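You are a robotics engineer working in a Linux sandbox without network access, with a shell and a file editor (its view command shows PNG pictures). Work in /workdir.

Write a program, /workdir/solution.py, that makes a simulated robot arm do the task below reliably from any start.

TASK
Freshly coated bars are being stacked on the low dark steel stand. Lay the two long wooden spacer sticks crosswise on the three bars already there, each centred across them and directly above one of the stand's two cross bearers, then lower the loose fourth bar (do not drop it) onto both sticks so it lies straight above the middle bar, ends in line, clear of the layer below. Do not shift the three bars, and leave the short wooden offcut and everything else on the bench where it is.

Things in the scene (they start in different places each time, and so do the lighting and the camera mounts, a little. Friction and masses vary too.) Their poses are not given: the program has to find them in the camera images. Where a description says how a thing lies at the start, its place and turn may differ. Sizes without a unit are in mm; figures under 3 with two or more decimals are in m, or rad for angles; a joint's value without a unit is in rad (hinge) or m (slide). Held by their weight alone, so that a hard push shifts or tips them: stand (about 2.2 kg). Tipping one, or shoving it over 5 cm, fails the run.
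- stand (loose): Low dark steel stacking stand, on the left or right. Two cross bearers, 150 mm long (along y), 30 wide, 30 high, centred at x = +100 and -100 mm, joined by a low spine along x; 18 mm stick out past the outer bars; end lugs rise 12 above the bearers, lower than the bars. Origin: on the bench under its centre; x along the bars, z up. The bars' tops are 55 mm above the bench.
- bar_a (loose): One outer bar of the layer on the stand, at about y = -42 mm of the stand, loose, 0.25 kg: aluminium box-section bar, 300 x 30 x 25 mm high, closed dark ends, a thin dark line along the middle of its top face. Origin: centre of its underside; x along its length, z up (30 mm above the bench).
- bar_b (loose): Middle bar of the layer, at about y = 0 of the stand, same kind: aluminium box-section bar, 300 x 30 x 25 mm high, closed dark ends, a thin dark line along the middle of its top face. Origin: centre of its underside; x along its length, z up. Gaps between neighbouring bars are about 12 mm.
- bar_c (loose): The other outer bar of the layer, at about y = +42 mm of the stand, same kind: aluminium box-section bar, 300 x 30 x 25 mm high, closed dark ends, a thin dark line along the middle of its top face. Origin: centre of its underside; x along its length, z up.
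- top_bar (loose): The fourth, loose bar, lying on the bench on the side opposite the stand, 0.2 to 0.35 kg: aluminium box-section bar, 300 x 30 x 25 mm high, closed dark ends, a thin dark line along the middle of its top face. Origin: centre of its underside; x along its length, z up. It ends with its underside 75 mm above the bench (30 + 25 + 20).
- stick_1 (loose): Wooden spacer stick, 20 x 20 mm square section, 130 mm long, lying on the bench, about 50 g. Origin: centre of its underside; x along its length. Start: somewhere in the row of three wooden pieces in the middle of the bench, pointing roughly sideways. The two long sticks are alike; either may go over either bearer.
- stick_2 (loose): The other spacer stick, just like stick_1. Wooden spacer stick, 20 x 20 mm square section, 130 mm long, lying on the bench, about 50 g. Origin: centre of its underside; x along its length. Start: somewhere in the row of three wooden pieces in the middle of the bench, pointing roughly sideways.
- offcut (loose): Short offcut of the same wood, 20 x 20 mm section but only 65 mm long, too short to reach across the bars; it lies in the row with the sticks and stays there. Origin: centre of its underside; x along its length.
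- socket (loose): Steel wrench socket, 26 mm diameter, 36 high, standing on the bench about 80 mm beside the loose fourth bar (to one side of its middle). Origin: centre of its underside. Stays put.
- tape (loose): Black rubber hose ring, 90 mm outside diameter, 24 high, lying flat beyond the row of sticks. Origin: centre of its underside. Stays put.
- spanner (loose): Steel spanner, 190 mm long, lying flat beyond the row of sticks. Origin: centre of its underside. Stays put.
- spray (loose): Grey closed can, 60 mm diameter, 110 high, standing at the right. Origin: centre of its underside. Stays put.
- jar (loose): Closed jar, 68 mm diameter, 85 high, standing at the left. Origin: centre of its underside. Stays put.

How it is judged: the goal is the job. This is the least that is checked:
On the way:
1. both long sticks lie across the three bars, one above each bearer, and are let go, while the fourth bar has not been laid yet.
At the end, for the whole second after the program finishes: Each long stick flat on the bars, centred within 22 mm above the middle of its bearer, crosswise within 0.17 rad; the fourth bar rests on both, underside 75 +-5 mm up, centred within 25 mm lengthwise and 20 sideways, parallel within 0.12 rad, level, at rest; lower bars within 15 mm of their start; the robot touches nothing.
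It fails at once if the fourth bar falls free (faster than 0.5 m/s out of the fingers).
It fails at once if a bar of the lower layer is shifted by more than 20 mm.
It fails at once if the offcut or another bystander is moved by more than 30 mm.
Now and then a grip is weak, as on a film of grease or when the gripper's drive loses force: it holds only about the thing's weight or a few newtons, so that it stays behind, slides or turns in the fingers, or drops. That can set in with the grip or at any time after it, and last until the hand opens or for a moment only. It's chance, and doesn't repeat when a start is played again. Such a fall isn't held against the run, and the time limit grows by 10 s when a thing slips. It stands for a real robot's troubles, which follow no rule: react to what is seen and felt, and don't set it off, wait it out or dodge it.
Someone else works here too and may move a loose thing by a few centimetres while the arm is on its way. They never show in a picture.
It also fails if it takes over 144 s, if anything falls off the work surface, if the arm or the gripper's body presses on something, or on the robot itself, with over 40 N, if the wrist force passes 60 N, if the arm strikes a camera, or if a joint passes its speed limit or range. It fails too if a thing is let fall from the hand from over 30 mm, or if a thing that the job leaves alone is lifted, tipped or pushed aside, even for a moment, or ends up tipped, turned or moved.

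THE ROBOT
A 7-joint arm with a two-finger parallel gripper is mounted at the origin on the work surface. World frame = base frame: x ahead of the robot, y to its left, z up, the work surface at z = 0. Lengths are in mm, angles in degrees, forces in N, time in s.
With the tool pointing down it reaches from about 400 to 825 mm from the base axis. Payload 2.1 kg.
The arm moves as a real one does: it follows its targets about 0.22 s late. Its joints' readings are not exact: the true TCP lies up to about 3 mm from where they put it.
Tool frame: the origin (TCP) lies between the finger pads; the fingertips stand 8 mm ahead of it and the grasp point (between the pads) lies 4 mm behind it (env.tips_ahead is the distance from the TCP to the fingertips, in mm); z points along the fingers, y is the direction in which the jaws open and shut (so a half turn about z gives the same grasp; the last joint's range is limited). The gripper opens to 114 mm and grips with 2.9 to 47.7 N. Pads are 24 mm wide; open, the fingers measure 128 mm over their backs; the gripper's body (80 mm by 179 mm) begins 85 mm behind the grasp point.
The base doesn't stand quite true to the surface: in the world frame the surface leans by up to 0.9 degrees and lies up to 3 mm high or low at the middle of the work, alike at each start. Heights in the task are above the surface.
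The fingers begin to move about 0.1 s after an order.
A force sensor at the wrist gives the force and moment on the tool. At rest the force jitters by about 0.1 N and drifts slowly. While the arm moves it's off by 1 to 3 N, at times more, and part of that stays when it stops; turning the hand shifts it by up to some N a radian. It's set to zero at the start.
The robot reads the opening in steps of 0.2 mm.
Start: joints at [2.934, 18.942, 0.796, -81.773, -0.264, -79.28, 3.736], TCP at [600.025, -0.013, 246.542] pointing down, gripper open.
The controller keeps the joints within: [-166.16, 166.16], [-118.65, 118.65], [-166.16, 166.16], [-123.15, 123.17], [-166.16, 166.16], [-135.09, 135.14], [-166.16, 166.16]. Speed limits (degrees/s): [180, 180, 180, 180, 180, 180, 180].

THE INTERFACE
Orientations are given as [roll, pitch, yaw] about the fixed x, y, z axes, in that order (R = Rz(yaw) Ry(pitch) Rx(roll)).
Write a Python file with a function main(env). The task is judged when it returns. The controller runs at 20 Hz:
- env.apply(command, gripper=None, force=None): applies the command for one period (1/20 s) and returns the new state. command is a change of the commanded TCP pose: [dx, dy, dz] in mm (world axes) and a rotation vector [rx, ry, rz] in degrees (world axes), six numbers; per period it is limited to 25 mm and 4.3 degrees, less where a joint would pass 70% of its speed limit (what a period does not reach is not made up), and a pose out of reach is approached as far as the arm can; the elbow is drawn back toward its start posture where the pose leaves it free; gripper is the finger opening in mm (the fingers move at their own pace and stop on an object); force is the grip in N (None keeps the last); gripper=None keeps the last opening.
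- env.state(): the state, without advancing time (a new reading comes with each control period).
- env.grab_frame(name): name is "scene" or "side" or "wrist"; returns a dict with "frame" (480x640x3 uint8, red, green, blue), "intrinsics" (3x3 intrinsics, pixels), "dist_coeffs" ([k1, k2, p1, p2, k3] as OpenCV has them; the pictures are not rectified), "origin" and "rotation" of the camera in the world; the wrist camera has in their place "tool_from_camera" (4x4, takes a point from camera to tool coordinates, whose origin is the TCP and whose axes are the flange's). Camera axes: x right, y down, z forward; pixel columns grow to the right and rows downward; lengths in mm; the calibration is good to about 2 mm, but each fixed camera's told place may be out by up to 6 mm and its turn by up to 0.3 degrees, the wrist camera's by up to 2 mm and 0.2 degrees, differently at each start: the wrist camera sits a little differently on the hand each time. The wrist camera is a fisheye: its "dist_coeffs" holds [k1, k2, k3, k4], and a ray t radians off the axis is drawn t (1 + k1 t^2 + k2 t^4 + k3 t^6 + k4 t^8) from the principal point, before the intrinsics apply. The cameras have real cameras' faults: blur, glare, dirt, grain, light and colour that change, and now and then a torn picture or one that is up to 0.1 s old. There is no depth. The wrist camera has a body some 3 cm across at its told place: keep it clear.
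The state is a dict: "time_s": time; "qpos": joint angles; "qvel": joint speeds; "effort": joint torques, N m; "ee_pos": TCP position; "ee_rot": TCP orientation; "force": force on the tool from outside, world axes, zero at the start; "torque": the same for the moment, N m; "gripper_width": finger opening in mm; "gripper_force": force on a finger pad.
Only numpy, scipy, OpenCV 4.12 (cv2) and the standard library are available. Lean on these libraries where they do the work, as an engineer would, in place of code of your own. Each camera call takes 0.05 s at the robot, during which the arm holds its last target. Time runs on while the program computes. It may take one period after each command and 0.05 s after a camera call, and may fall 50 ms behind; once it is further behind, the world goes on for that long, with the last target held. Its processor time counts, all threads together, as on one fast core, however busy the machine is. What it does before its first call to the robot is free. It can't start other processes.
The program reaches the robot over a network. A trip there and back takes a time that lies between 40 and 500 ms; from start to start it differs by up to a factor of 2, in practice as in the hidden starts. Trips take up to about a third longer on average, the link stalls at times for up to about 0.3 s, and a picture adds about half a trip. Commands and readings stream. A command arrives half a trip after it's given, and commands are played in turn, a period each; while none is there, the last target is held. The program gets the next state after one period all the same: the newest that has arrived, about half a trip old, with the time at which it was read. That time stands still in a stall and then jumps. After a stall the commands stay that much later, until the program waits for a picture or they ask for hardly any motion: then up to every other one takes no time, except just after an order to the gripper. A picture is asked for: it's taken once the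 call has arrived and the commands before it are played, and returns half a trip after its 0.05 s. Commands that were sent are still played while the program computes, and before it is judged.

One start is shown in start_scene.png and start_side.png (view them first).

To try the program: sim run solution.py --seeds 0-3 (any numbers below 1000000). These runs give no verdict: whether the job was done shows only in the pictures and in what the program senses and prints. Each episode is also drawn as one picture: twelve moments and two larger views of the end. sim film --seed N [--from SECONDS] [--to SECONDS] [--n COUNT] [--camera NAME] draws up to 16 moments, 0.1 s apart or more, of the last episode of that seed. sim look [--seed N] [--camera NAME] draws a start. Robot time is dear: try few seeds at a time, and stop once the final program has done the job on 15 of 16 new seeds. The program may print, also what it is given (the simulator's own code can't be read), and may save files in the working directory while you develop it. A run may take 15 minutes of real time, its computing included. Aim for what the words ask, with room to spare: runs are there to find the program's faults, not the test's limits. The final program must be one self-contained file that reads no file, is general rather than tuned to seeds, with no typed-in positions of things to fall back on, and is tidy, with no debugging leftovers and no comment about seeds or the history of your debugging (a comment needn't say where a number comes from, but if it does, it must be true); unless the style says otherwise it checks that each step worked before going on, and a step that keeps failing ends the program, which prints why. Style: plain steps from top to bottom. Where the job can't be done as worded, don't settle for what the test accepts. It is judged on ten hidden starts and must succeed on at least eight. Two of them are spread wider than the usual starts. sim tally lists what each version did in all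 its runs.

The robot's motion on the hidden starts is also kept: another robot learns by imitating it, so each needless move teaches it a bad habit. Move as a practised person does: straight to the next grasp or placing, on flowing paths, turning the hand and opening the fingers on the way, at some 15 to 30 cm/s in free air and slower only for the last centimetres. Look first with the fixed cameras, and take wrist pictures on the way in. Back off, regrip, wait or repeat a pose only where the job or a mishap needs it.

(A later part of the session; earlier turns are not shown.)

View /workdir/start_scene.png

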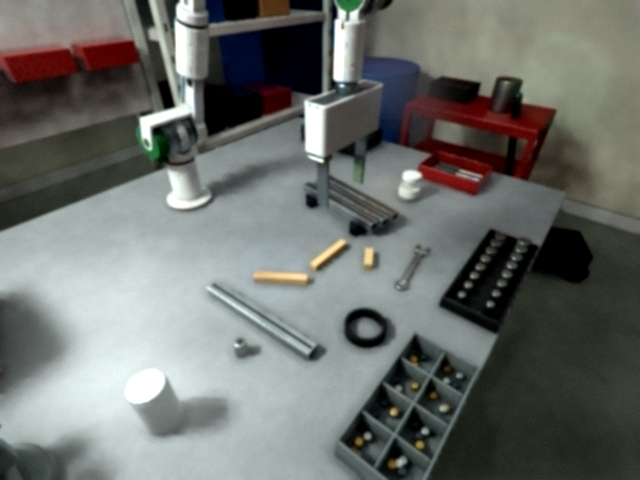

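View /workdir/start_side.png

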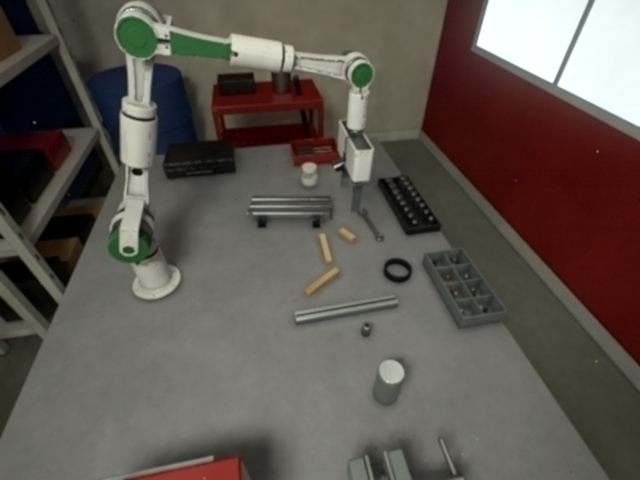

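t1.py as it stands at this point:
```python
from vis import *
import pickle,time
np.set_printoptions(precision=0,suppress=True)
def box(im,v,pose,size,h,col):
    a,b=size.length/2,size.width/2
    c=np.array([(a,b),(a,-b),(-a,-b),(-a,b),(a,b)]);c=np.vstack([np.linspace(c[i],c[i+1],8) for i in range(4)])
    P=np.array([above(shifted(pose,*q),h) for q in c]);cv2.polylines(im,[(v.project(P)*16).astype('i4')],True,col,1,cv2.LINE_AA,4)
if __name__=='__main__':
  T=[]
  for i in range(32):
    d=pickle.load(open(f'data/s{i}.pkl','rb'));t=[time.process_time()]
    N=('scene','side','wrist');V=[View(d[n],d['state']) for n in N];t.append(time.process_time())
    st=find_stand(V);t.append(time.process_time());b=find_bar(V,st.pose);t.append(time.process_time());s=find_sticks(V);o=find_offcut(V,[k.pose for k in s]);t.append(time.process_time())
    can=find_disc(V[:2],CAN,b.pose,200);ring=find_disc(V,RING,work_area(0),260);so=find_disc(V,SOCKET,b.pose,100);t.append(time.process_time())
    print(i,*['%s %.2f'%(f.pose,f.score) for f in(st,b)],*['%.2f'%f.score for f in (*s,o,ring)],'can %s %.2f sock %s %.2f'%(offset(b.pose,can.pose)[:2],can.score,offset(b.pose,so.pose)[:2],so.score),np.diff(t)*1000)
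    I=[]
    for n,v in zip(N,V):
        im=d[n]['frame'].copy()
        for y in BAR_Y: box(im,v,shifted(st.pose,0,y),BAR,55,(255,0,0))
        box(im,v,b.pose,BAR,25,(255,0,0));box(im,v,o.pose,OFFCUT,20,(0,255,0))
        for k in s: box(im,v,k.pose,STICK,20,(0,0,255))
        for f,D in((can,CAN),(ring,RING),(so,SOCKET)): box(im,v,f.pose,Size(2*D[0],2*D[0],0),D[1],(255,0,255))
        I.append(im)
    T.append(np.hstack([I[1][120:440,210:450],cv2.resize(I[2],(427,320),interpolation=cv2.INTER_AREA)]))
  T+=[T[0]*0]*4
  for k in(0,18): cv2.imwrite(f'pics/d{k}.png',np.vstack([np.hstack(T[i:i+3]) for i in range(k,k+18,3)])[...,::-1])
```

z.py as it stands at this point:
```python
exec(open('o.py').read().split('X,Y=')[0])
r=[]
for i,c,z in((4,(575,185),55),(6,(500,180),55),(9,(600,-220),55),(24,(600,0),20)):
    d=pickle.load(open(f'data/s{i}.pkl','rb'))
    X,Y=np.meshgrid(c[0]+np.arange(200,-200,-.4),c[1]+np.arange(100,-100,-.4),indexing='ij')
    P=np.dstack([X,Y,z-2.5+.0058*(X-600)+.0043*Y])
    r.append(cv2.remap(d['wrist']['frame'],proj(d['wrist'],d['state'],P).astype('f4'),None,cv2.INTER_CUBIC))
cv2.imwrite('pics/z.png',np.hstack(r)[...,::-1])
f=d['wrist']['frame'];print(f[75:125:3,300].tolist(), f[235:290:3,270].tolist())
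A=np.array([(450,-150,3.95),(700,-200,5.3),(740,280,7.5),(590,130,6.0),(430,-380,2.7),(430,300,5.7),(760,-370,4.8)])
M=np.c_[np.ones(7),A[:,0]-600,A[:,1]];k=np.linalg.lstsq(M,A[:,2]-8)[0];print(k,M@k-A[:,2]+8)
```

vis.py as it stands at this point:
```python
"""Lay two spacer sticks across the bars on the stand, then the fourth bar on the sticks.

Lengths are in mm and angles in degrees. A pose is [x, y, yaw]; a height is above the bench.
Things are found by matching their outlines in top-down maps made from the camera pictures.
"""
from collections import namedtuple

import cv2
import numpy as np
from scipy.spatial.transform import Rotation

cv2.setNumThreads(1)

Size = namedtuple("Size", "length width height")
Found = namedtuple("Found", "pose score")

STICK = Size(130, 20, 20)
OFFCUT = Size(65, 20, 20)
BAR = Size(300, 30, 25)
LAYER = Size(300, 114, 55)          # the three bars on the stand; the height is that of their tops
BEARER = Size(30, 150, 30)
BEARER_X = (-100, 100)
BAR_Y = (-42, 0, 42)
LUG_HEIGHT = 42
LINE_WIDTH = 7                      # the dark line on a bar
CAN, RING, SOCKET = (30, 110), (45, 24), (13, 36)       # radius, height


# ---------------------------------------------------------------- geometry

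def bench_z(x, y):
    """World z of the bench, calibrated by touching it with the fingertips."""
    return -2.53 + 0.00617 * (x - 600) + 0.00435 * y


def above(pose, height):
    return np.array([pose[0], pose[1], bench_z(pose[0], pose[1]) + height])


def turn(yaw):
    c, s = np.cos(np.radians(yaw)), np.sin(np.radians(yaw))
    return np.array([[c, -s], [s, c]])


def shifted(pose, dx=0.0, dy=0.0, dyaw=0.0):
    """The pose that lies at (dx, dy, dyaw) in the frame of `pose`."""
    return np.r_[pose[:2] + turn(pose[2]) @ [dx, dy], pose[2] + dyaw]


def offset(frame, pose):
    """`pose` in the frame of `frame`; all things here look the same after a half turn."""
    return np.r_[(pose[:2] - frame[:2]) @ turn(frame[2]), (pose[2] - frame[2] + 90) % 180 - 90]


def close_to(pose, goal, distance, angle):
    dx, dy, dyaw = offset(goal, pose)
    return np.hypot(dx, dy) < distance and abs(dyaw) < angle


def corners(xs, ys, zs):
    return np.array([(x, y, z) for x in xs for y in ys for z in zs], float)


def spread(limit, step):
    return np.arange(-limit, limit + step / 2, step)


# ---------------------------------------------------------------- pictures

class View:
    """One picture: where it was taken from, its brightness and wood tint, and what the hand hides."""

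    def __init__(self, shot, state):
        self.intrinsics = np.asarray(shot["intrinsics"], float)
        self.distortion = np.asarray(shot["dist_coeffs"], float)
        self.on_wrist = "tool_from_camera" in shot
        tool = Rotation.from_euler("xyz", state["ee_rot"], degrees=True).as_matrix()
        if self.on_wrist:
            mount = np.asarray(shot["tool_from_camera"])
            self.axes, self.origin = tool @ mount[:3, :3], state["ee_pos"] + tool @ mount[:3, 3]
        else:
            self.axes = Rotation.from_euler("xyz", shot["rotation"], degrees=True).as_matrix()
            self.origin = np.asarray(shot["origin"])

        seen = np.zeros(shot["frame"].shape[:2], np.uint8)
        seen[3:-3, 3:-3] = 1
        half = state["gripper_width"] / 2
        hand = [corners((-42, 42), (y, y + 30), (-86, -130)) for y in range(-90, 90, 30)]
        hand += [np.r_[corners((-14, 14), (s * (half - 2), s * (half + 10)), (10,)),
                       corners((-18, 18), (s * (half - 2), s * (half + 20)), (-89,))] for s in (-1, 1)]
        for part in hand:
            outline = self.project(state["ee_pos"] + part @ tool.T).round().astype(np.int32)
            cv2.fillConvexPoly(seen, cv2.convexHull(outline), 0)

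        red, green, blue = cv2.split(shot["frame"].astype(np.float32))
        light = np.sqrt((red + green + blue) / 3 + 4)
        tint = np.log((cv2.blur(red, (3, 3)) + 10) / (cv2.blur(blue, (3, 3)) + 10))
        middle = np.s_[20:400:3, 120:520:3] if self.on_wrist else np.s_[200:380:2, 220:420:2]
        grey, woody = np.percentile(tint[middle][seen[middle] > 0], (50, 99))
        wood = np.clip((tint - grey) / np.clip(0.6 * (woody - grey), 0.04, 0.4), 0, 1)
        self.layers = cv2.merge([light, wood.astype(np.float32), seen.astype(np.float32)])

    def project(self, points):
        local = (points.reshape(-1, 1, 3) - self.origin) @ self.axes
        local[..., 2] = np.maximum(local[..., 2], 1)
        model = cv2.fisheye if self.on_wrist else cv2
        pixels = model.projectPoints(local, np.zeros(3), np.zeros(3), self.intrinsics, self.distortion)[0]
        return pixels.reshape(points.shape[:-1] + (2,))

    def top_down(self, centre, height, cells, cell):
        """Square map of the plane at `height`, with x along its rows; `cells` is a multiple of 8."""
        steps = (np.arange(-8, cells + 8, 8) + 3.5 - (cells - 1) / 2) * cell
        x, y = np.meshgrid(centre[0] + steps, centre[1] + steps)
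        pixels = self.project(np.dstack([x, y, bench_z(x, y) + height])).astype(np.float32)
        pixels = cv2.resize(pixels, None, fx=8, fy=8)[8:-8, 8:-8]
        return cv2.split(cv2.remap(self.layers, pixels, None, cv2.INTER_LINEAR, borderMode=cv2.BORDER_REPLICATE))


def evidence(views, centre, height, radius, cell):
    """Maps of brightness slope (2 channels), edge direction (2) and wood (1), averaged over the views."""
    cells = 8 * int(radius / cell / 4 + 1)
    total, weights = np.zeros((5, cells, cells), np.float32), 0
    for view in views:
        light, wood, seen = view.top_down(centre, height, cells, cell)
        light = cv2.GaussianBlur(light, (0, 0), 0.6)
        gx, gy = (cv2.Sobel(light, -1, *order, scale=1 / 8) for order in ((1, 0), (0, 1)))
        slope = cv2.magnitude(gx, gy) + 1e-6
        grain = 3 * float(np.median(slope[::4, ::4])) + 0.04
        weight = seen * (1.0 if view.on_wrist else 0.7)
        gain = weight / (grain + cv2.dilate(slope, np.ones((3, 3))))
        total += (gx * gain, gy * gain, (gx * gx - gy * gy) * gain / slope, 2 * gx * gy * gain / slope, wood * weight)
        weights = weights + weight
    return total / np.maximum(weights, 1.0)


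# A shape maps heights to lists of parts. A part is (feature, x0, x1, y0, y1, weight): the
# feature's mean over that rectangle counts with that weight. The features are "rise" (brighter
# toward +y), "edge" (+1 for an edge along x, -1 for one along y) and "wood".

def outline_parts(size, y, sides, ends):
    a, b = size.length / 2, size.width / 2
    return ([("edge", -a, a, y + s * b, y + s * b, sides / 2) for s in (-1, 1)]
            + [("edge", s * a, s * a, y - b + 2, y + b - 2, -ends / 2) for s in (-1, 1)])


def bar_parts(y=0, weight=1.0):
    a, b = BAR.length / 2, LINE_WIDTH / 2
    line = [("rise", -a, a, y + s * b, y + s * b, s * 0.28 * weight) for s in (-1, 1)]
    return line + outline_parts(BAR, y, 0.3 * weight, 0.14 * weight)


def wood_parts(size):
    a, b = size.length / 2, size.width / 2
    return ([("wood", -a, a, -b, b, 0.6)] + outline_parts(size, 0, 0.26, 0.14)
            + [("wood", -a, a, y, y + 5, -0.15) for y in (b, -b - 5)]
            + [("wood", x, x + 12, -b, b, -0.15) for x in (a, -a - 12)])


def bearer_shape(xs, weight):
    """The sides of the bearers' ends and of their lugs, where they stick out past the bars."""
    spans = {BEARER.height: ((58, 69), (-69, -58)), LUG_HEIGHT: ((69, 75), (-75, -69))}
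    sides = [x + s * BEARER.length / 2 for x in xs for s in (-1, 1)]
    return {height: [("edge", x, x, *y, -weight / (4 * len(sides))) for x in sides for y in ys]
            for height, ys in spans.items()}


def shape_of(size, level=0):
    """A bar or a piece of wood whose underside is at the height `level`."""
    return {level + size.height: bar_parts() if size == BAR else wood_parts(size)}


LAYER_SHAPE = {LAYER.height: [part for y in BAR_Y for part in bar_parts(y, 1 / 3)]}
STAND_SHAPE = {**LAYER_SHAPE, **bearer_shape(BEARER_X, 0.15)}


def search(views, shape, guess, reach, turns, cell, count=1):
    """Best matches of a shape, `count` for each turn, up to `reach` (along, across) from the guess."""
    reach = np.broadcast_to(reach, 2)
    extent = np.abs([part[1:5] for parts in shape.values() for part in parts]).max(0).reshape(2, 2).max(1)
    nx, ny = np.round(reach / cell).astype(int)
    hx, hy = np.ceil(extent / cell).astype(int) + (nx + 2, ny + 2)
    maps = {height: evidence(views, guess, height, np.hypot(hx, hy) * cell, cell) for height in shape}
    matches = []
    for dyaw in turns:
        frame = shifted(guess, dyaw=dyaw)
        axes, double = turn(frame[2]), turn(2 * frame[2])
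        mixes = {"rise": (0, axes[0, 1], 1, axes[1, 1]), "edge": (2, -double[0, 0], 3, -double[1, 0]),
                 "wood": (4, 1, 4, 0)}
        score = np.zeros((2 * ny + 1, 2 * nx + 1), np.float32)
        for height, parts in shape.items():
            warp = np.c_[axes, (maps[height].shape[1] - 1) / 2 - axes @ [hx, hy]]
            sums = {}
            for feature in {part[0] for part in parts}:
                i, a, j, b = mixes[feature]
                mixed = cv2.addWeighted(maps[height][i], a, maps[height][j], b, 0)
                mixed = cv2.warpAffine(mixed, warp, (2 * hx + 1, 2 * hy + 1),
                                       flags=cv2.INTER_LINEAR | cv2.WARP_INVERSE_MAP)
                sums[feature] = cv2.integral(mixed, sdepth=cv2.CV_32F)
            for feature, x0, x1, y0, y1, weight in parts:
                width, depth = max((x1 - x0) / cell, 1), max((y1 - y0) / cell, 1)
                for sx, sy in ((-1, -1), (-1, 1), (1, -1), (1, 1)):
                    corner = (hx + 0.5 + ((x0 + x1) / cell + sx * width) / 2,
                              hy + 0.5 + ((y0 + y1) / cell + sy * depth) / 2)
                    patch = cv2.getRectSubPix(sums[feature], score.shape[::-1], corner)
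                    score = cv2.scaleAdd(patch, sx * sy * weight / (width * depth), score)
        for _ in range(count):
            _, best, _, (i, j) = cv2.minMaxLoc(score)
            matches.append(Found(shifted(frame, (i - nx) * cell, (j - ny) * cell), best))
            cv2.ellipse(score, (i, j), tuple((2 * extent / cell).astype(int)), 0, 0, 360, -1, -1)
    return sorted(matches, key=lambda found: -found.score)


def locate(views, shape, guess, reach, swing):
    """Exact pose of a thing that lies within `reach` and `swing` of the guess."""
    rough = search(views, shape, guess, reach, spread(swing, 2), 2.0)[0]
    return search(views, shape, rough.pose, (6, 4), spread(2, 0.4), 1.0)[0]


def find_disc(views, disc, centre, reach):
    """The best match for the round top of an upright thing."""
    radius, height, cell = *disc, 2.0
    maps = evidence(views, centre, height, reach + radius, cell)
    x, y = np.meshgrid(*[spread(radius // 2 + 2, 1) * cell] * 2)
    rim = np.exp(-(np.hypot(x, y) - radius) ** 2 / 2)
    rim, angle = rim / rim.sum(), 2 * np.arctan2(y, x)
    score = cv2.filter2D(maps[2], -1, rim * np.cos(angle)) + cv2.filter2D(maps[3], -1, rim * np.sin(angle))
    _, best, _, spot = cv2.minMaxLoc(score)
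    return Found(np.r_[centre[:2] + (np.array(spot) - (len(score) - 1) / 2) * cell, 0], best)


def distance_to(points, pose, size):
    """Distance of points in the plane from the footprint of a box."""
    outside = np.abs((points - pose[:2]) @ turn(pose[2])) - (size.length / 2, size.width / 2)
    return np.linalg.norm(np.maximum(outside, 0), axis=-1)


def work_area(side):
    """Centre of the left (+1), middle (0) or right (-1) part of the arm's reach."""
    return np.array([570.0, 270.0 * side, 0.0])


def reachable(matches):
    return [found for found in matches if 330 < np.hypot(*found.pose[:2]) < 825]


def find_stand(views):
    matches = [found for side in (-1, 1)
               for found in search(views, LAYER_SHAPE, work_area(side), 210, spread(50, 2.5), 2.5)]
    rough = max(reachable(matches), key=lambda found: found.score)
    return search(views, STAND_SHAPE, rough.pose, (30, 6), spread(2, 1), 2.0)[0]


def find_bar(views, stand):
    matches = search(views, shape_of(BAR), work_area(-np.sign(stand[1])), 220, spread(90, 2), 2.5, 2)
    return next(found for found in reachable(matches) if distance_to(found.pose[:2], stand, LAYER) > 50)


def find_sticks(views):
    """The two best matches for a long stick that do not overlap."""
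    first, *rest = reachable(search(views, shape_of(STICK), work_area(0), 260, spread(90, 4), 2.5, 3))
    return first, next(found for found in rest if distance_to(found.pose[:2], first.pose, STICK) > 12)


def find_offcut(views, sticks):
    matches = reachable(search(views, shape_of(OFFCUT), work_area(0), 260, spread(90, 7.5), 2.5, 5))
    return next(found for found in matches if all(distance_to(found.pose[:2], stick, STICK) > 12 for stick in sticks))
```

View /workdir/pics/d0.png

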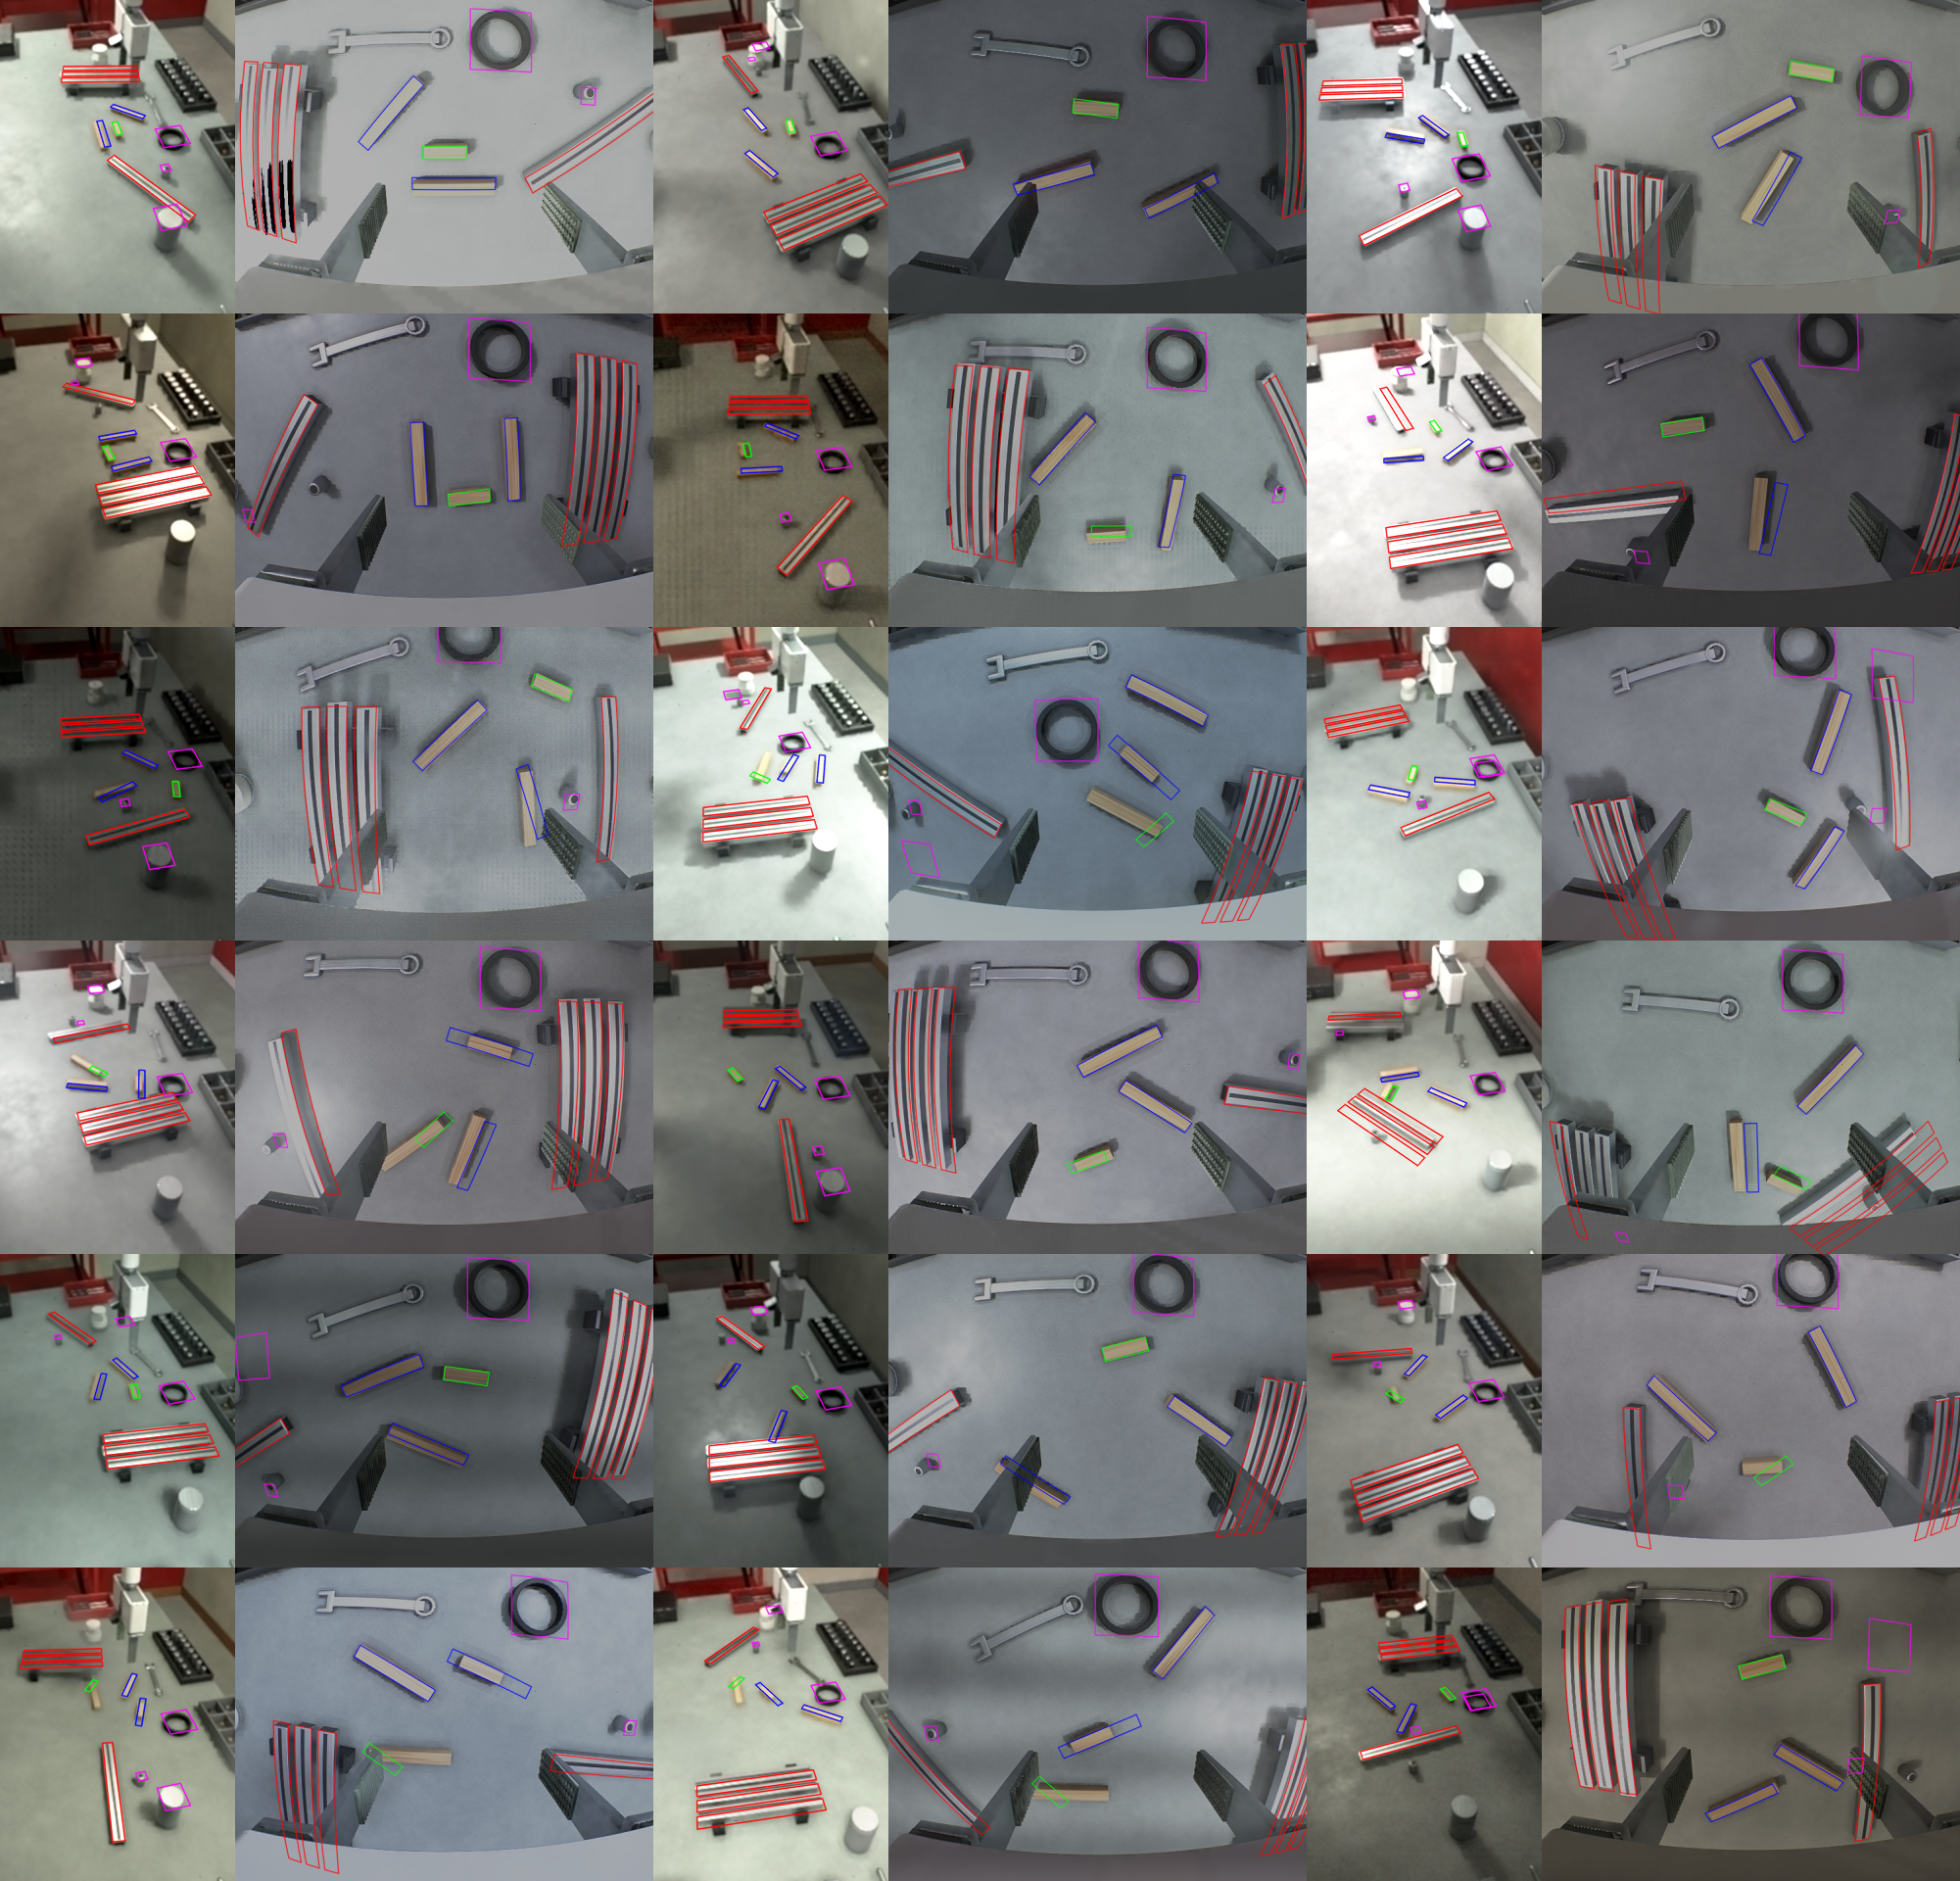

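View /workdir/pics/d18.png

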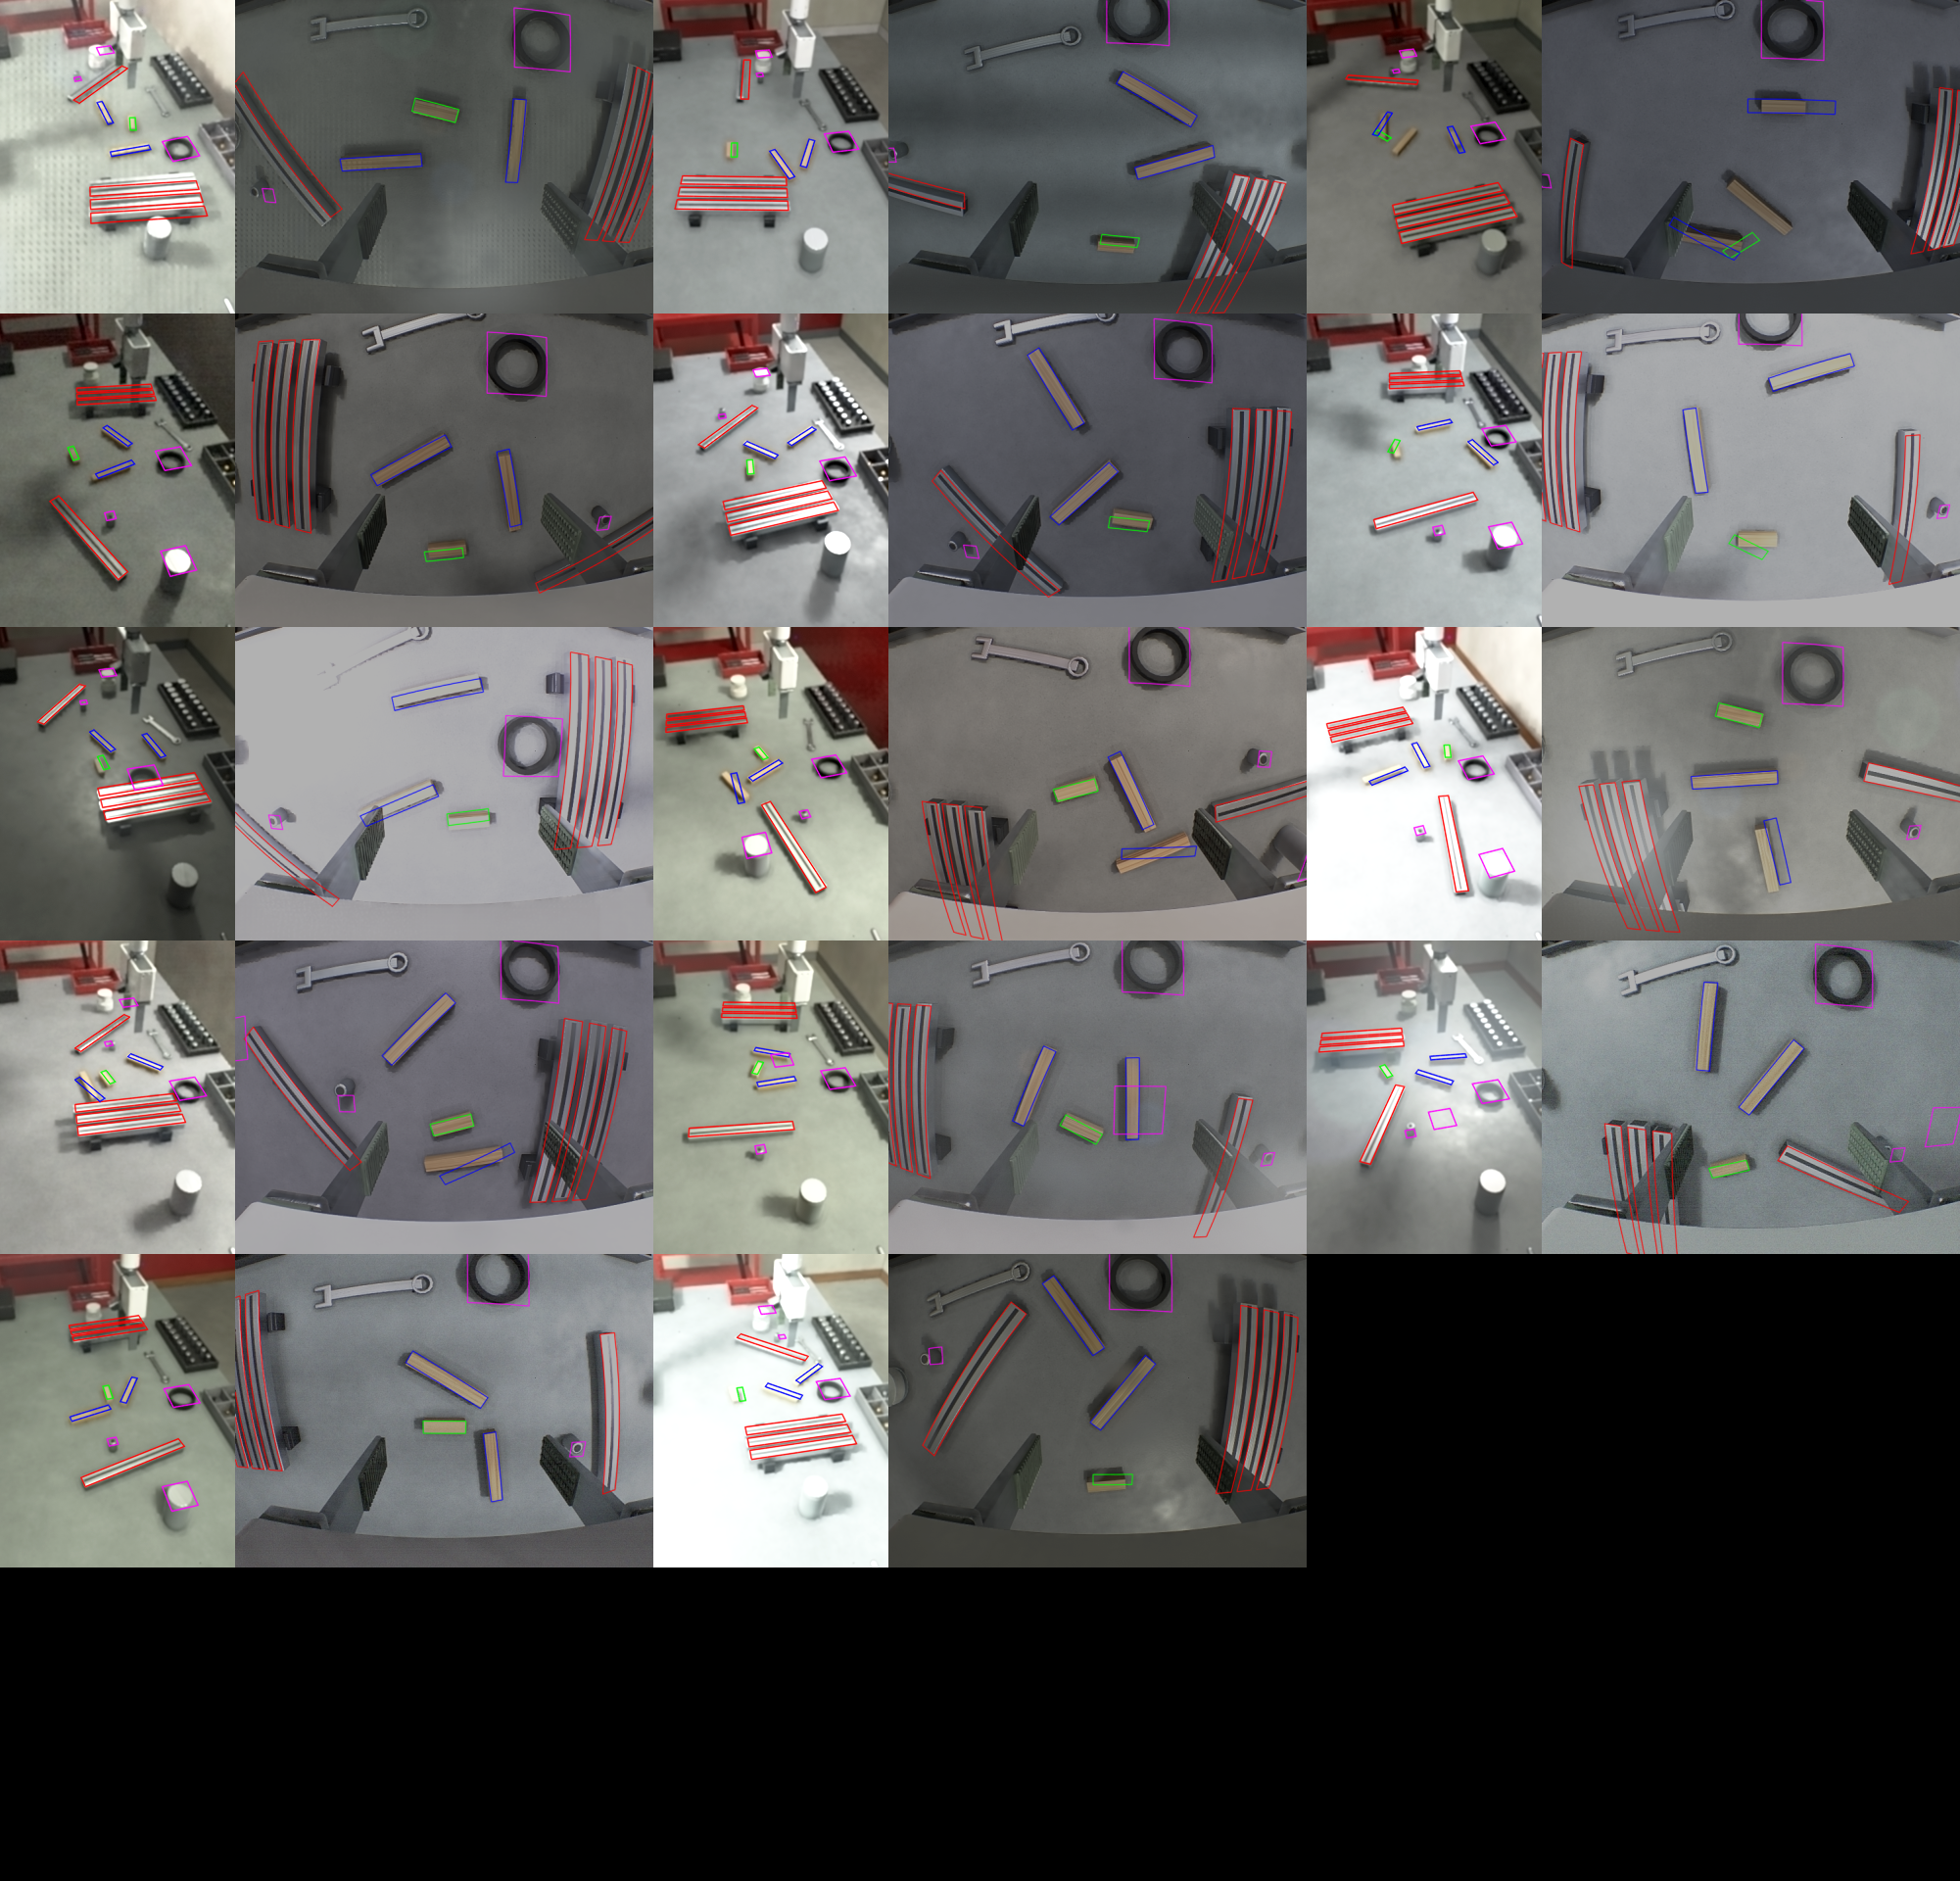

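```bash
cd /workdir; sed -i 's/corners((-42, 42), (y, y + 30), (-86, -130))/corners((-18, 18), (y, y + 30), (-89, -170))/; s/corners((-18, 18), (s \* (half - 2)/corners((-15, 15), (s * (half - 2)/' vis.py
cat > t2.py <<'E'
from vis import *
import pickle
R=[]
for i in (7,11,24):
    d=pickle.load(open(f'data/s{i}.pkl','rb'));V=[View(d[n],d['state']) for n in ('scene','side','wrist')]
    r=[np.dstack([v.layers[...,2]*90,v.layers[...,0]*10,v.layers[...,1]*255]) for v in V]
    R.append(np.hstack(r))
cv2.imwrite('pics/z.png',np.vstack(R))
E
python3 t2.py; python3 t1.py | cut -c1-90
```

View /workdir/pics/z.png

```text
0 [579. 311. -12.] 0.15 [ 602. -241.  -58.] 0.44 0.37 0.33 0.33 0.63 can [135. -92.] 0.45 
1 [ 621. -342.   10.] 0.50 [533. 385. -78.] 0.47 0.41 0.37 0.42 0.56 can [-18. 111.] 0.34 
2 [406. 230. -11.] 0.20 [ 473. -311.   16.] 0.44 0.42 0.37 0.38 0.59 can [  95. -124.] 0.5
3 [ 601. -226.    2.] 0.47 [563. 314. -38.] 0.43 0.47 0.44 0.37 0.57 can [-94.  57.] 0.36 
4 [576. 190.  -9.] 0.29 [ 605. -351.   38.] 0.38 0.36 0.34 0.35 0.51 can [-111. -115.] 0.5
5 [ 521. -354.   -5.] 0.49 [493. 279. -82.] 0.37 0.42 0.40 0.38 0.56 can [-93. 107.] 0.35 
6 [538. 176.  -4.] 0.27 [ 567. -266.   10.] 0.26 0.39 0.36 0.39 0.54 can [ -27. -145.] 0.4
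7 [ 444. -253.   -6.] 0.45 [566. 313.  60.] 0.33 0.43 0.34 0.38 0.55 can [-63.  76.] 0.24 
8 [397. 243.   8.] 0.21 [ 594. -223.   14.] 0.38 0.40 0.32 0.39 0.53 can [148.  36.] 0.28 
9 [ 571. -205.    5.] 0.32 [530. 247.   8.] 0.34 0.38 0.29 0.35 0.52 can [ 70. 173.] 0.40 
10 [599. 299.  -8.] 0.22 [ 558. -334.   84.] 0.45 0.39 0.36 0.35 0.59 can [-102.  -72.] 0.
11 [374. 334. -12.] 0.17 [ 389. -170.  -48.] 0.27 0.39 0.36 0.32 0.55 can [-223.  -91.] 0.
12 [ 608. -269.   -8.] 0.38 [477. 427. -64.] 0.33 0.38 0.36 0.41 0.58 can [218. 106.] 0.31
13 [ 477. -274.   -6.] 0.45 [525. 384. -64.] 0.44 0.38 0.37 0.37 0.61 can [30. 82.] 0.33 s
14 [ 453. -356.    8.] 0.41 [424. 225.  -6.] 0.30 0.44 0.39 0.35 0.54 can [152. 206.] 0.28
15 [424. 260.  -9.] 0.26 [ 487. -306.   82.] 0.48 0.46 0.34 0.45 0.57 can [ -96. -128.] 0.
16 [ 440. -384.   -2.] 0.28 [469. 336.  40.] 0.36 0.42 0.35 0.41 0.60 can [205. -50.] 0.33
17 [612. 256.  -2.] 0.33 [ 485. -181.    6.] 0.59 0.41 0.40 0.40 0.58 can [209.  11.] 0.29
18 [ 568. -308.  -10.] 0.20 [570. 317.  36.] 0.23 0.37 0.34 0.34 0.43 can [97. 32.] 0.23 s
19 [ 394. -219.  -10.] 0.60 [495. 404.  82.] 0.32 0.41 0.39 0.37 0.61 can [ 47. -95.] 0.32
20 [ 542. -332.    1.] 0.59 [458. 372. -22.] 0.32 0.38 0.33 0.25 0.50 can [98. 80.] 0.25 s
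21 [626. 273.  -9.] 0.27 [ 401. -294.  -64.] 0.35 0.38 0.36 0.34 0.45 can [232.  86.] 0.37
22 [ 521. -237.    2.] 0.46 [447. 196.  38.] 0.33 0.44 0.40 0.36 0.54 can [148. -13.] 0.21
23 [621. 352.  -8.] 0.28 [ 481. -259.    6.] 0.39 0.41 0.37 0.33 0.49 can [ 128. -185.] 0.
24 [ 620. -212.    0.] 0.34 [421. 349.  50.] 0.34 0.36 0.33 0.35 0.45 can [ 161. -119.] 0.
25 [393. 258.  -5.] 0.16 [ 550. -320.  -78.] 0.46 0.37 0.34 0.37 0.49 can [  19. -109.] 0.
26 [429. 225.   5.] 0.32 [ 563. -307.   80.] 0.43 0.43 0.38 0.43 0.59 can [-132.  -75.] 0.
27 [ 539. -193.   -4.] 0.45 [566. 263.  38.] 0.40 0.44 0.38 0.37 0.47 can [121. -25.] 0.30
28 [581. 350. -10.] 0.24 [ 418. -209.   -6.] 0.41 0.46 0.36 0.37 0.51 can [139. 195.] 0.17
29 [379. 208.  -6.] 0.24 [ 406. -164.   60.] 0.33 0.47 0.44 0.37 0.51 can [ -13. -175.] 0.
30 [617. 359.   2.] 0.25 [ 552. -271.   12.] 0.57 0.46 0.42 0.44 0.59 can [  15. -176.] 0.
31 [ 584. -238.   -1.] 0.42 [609. 231. -40.] 0.44 0.38 0.37 0.32 0.55 can [-81. 111.] 0.22
[ WARN:0@0.261] global loadsave.cpp:1063 imwrite_ Unsupported depth image for selected encoder is fallbacked to CV_8U.
```

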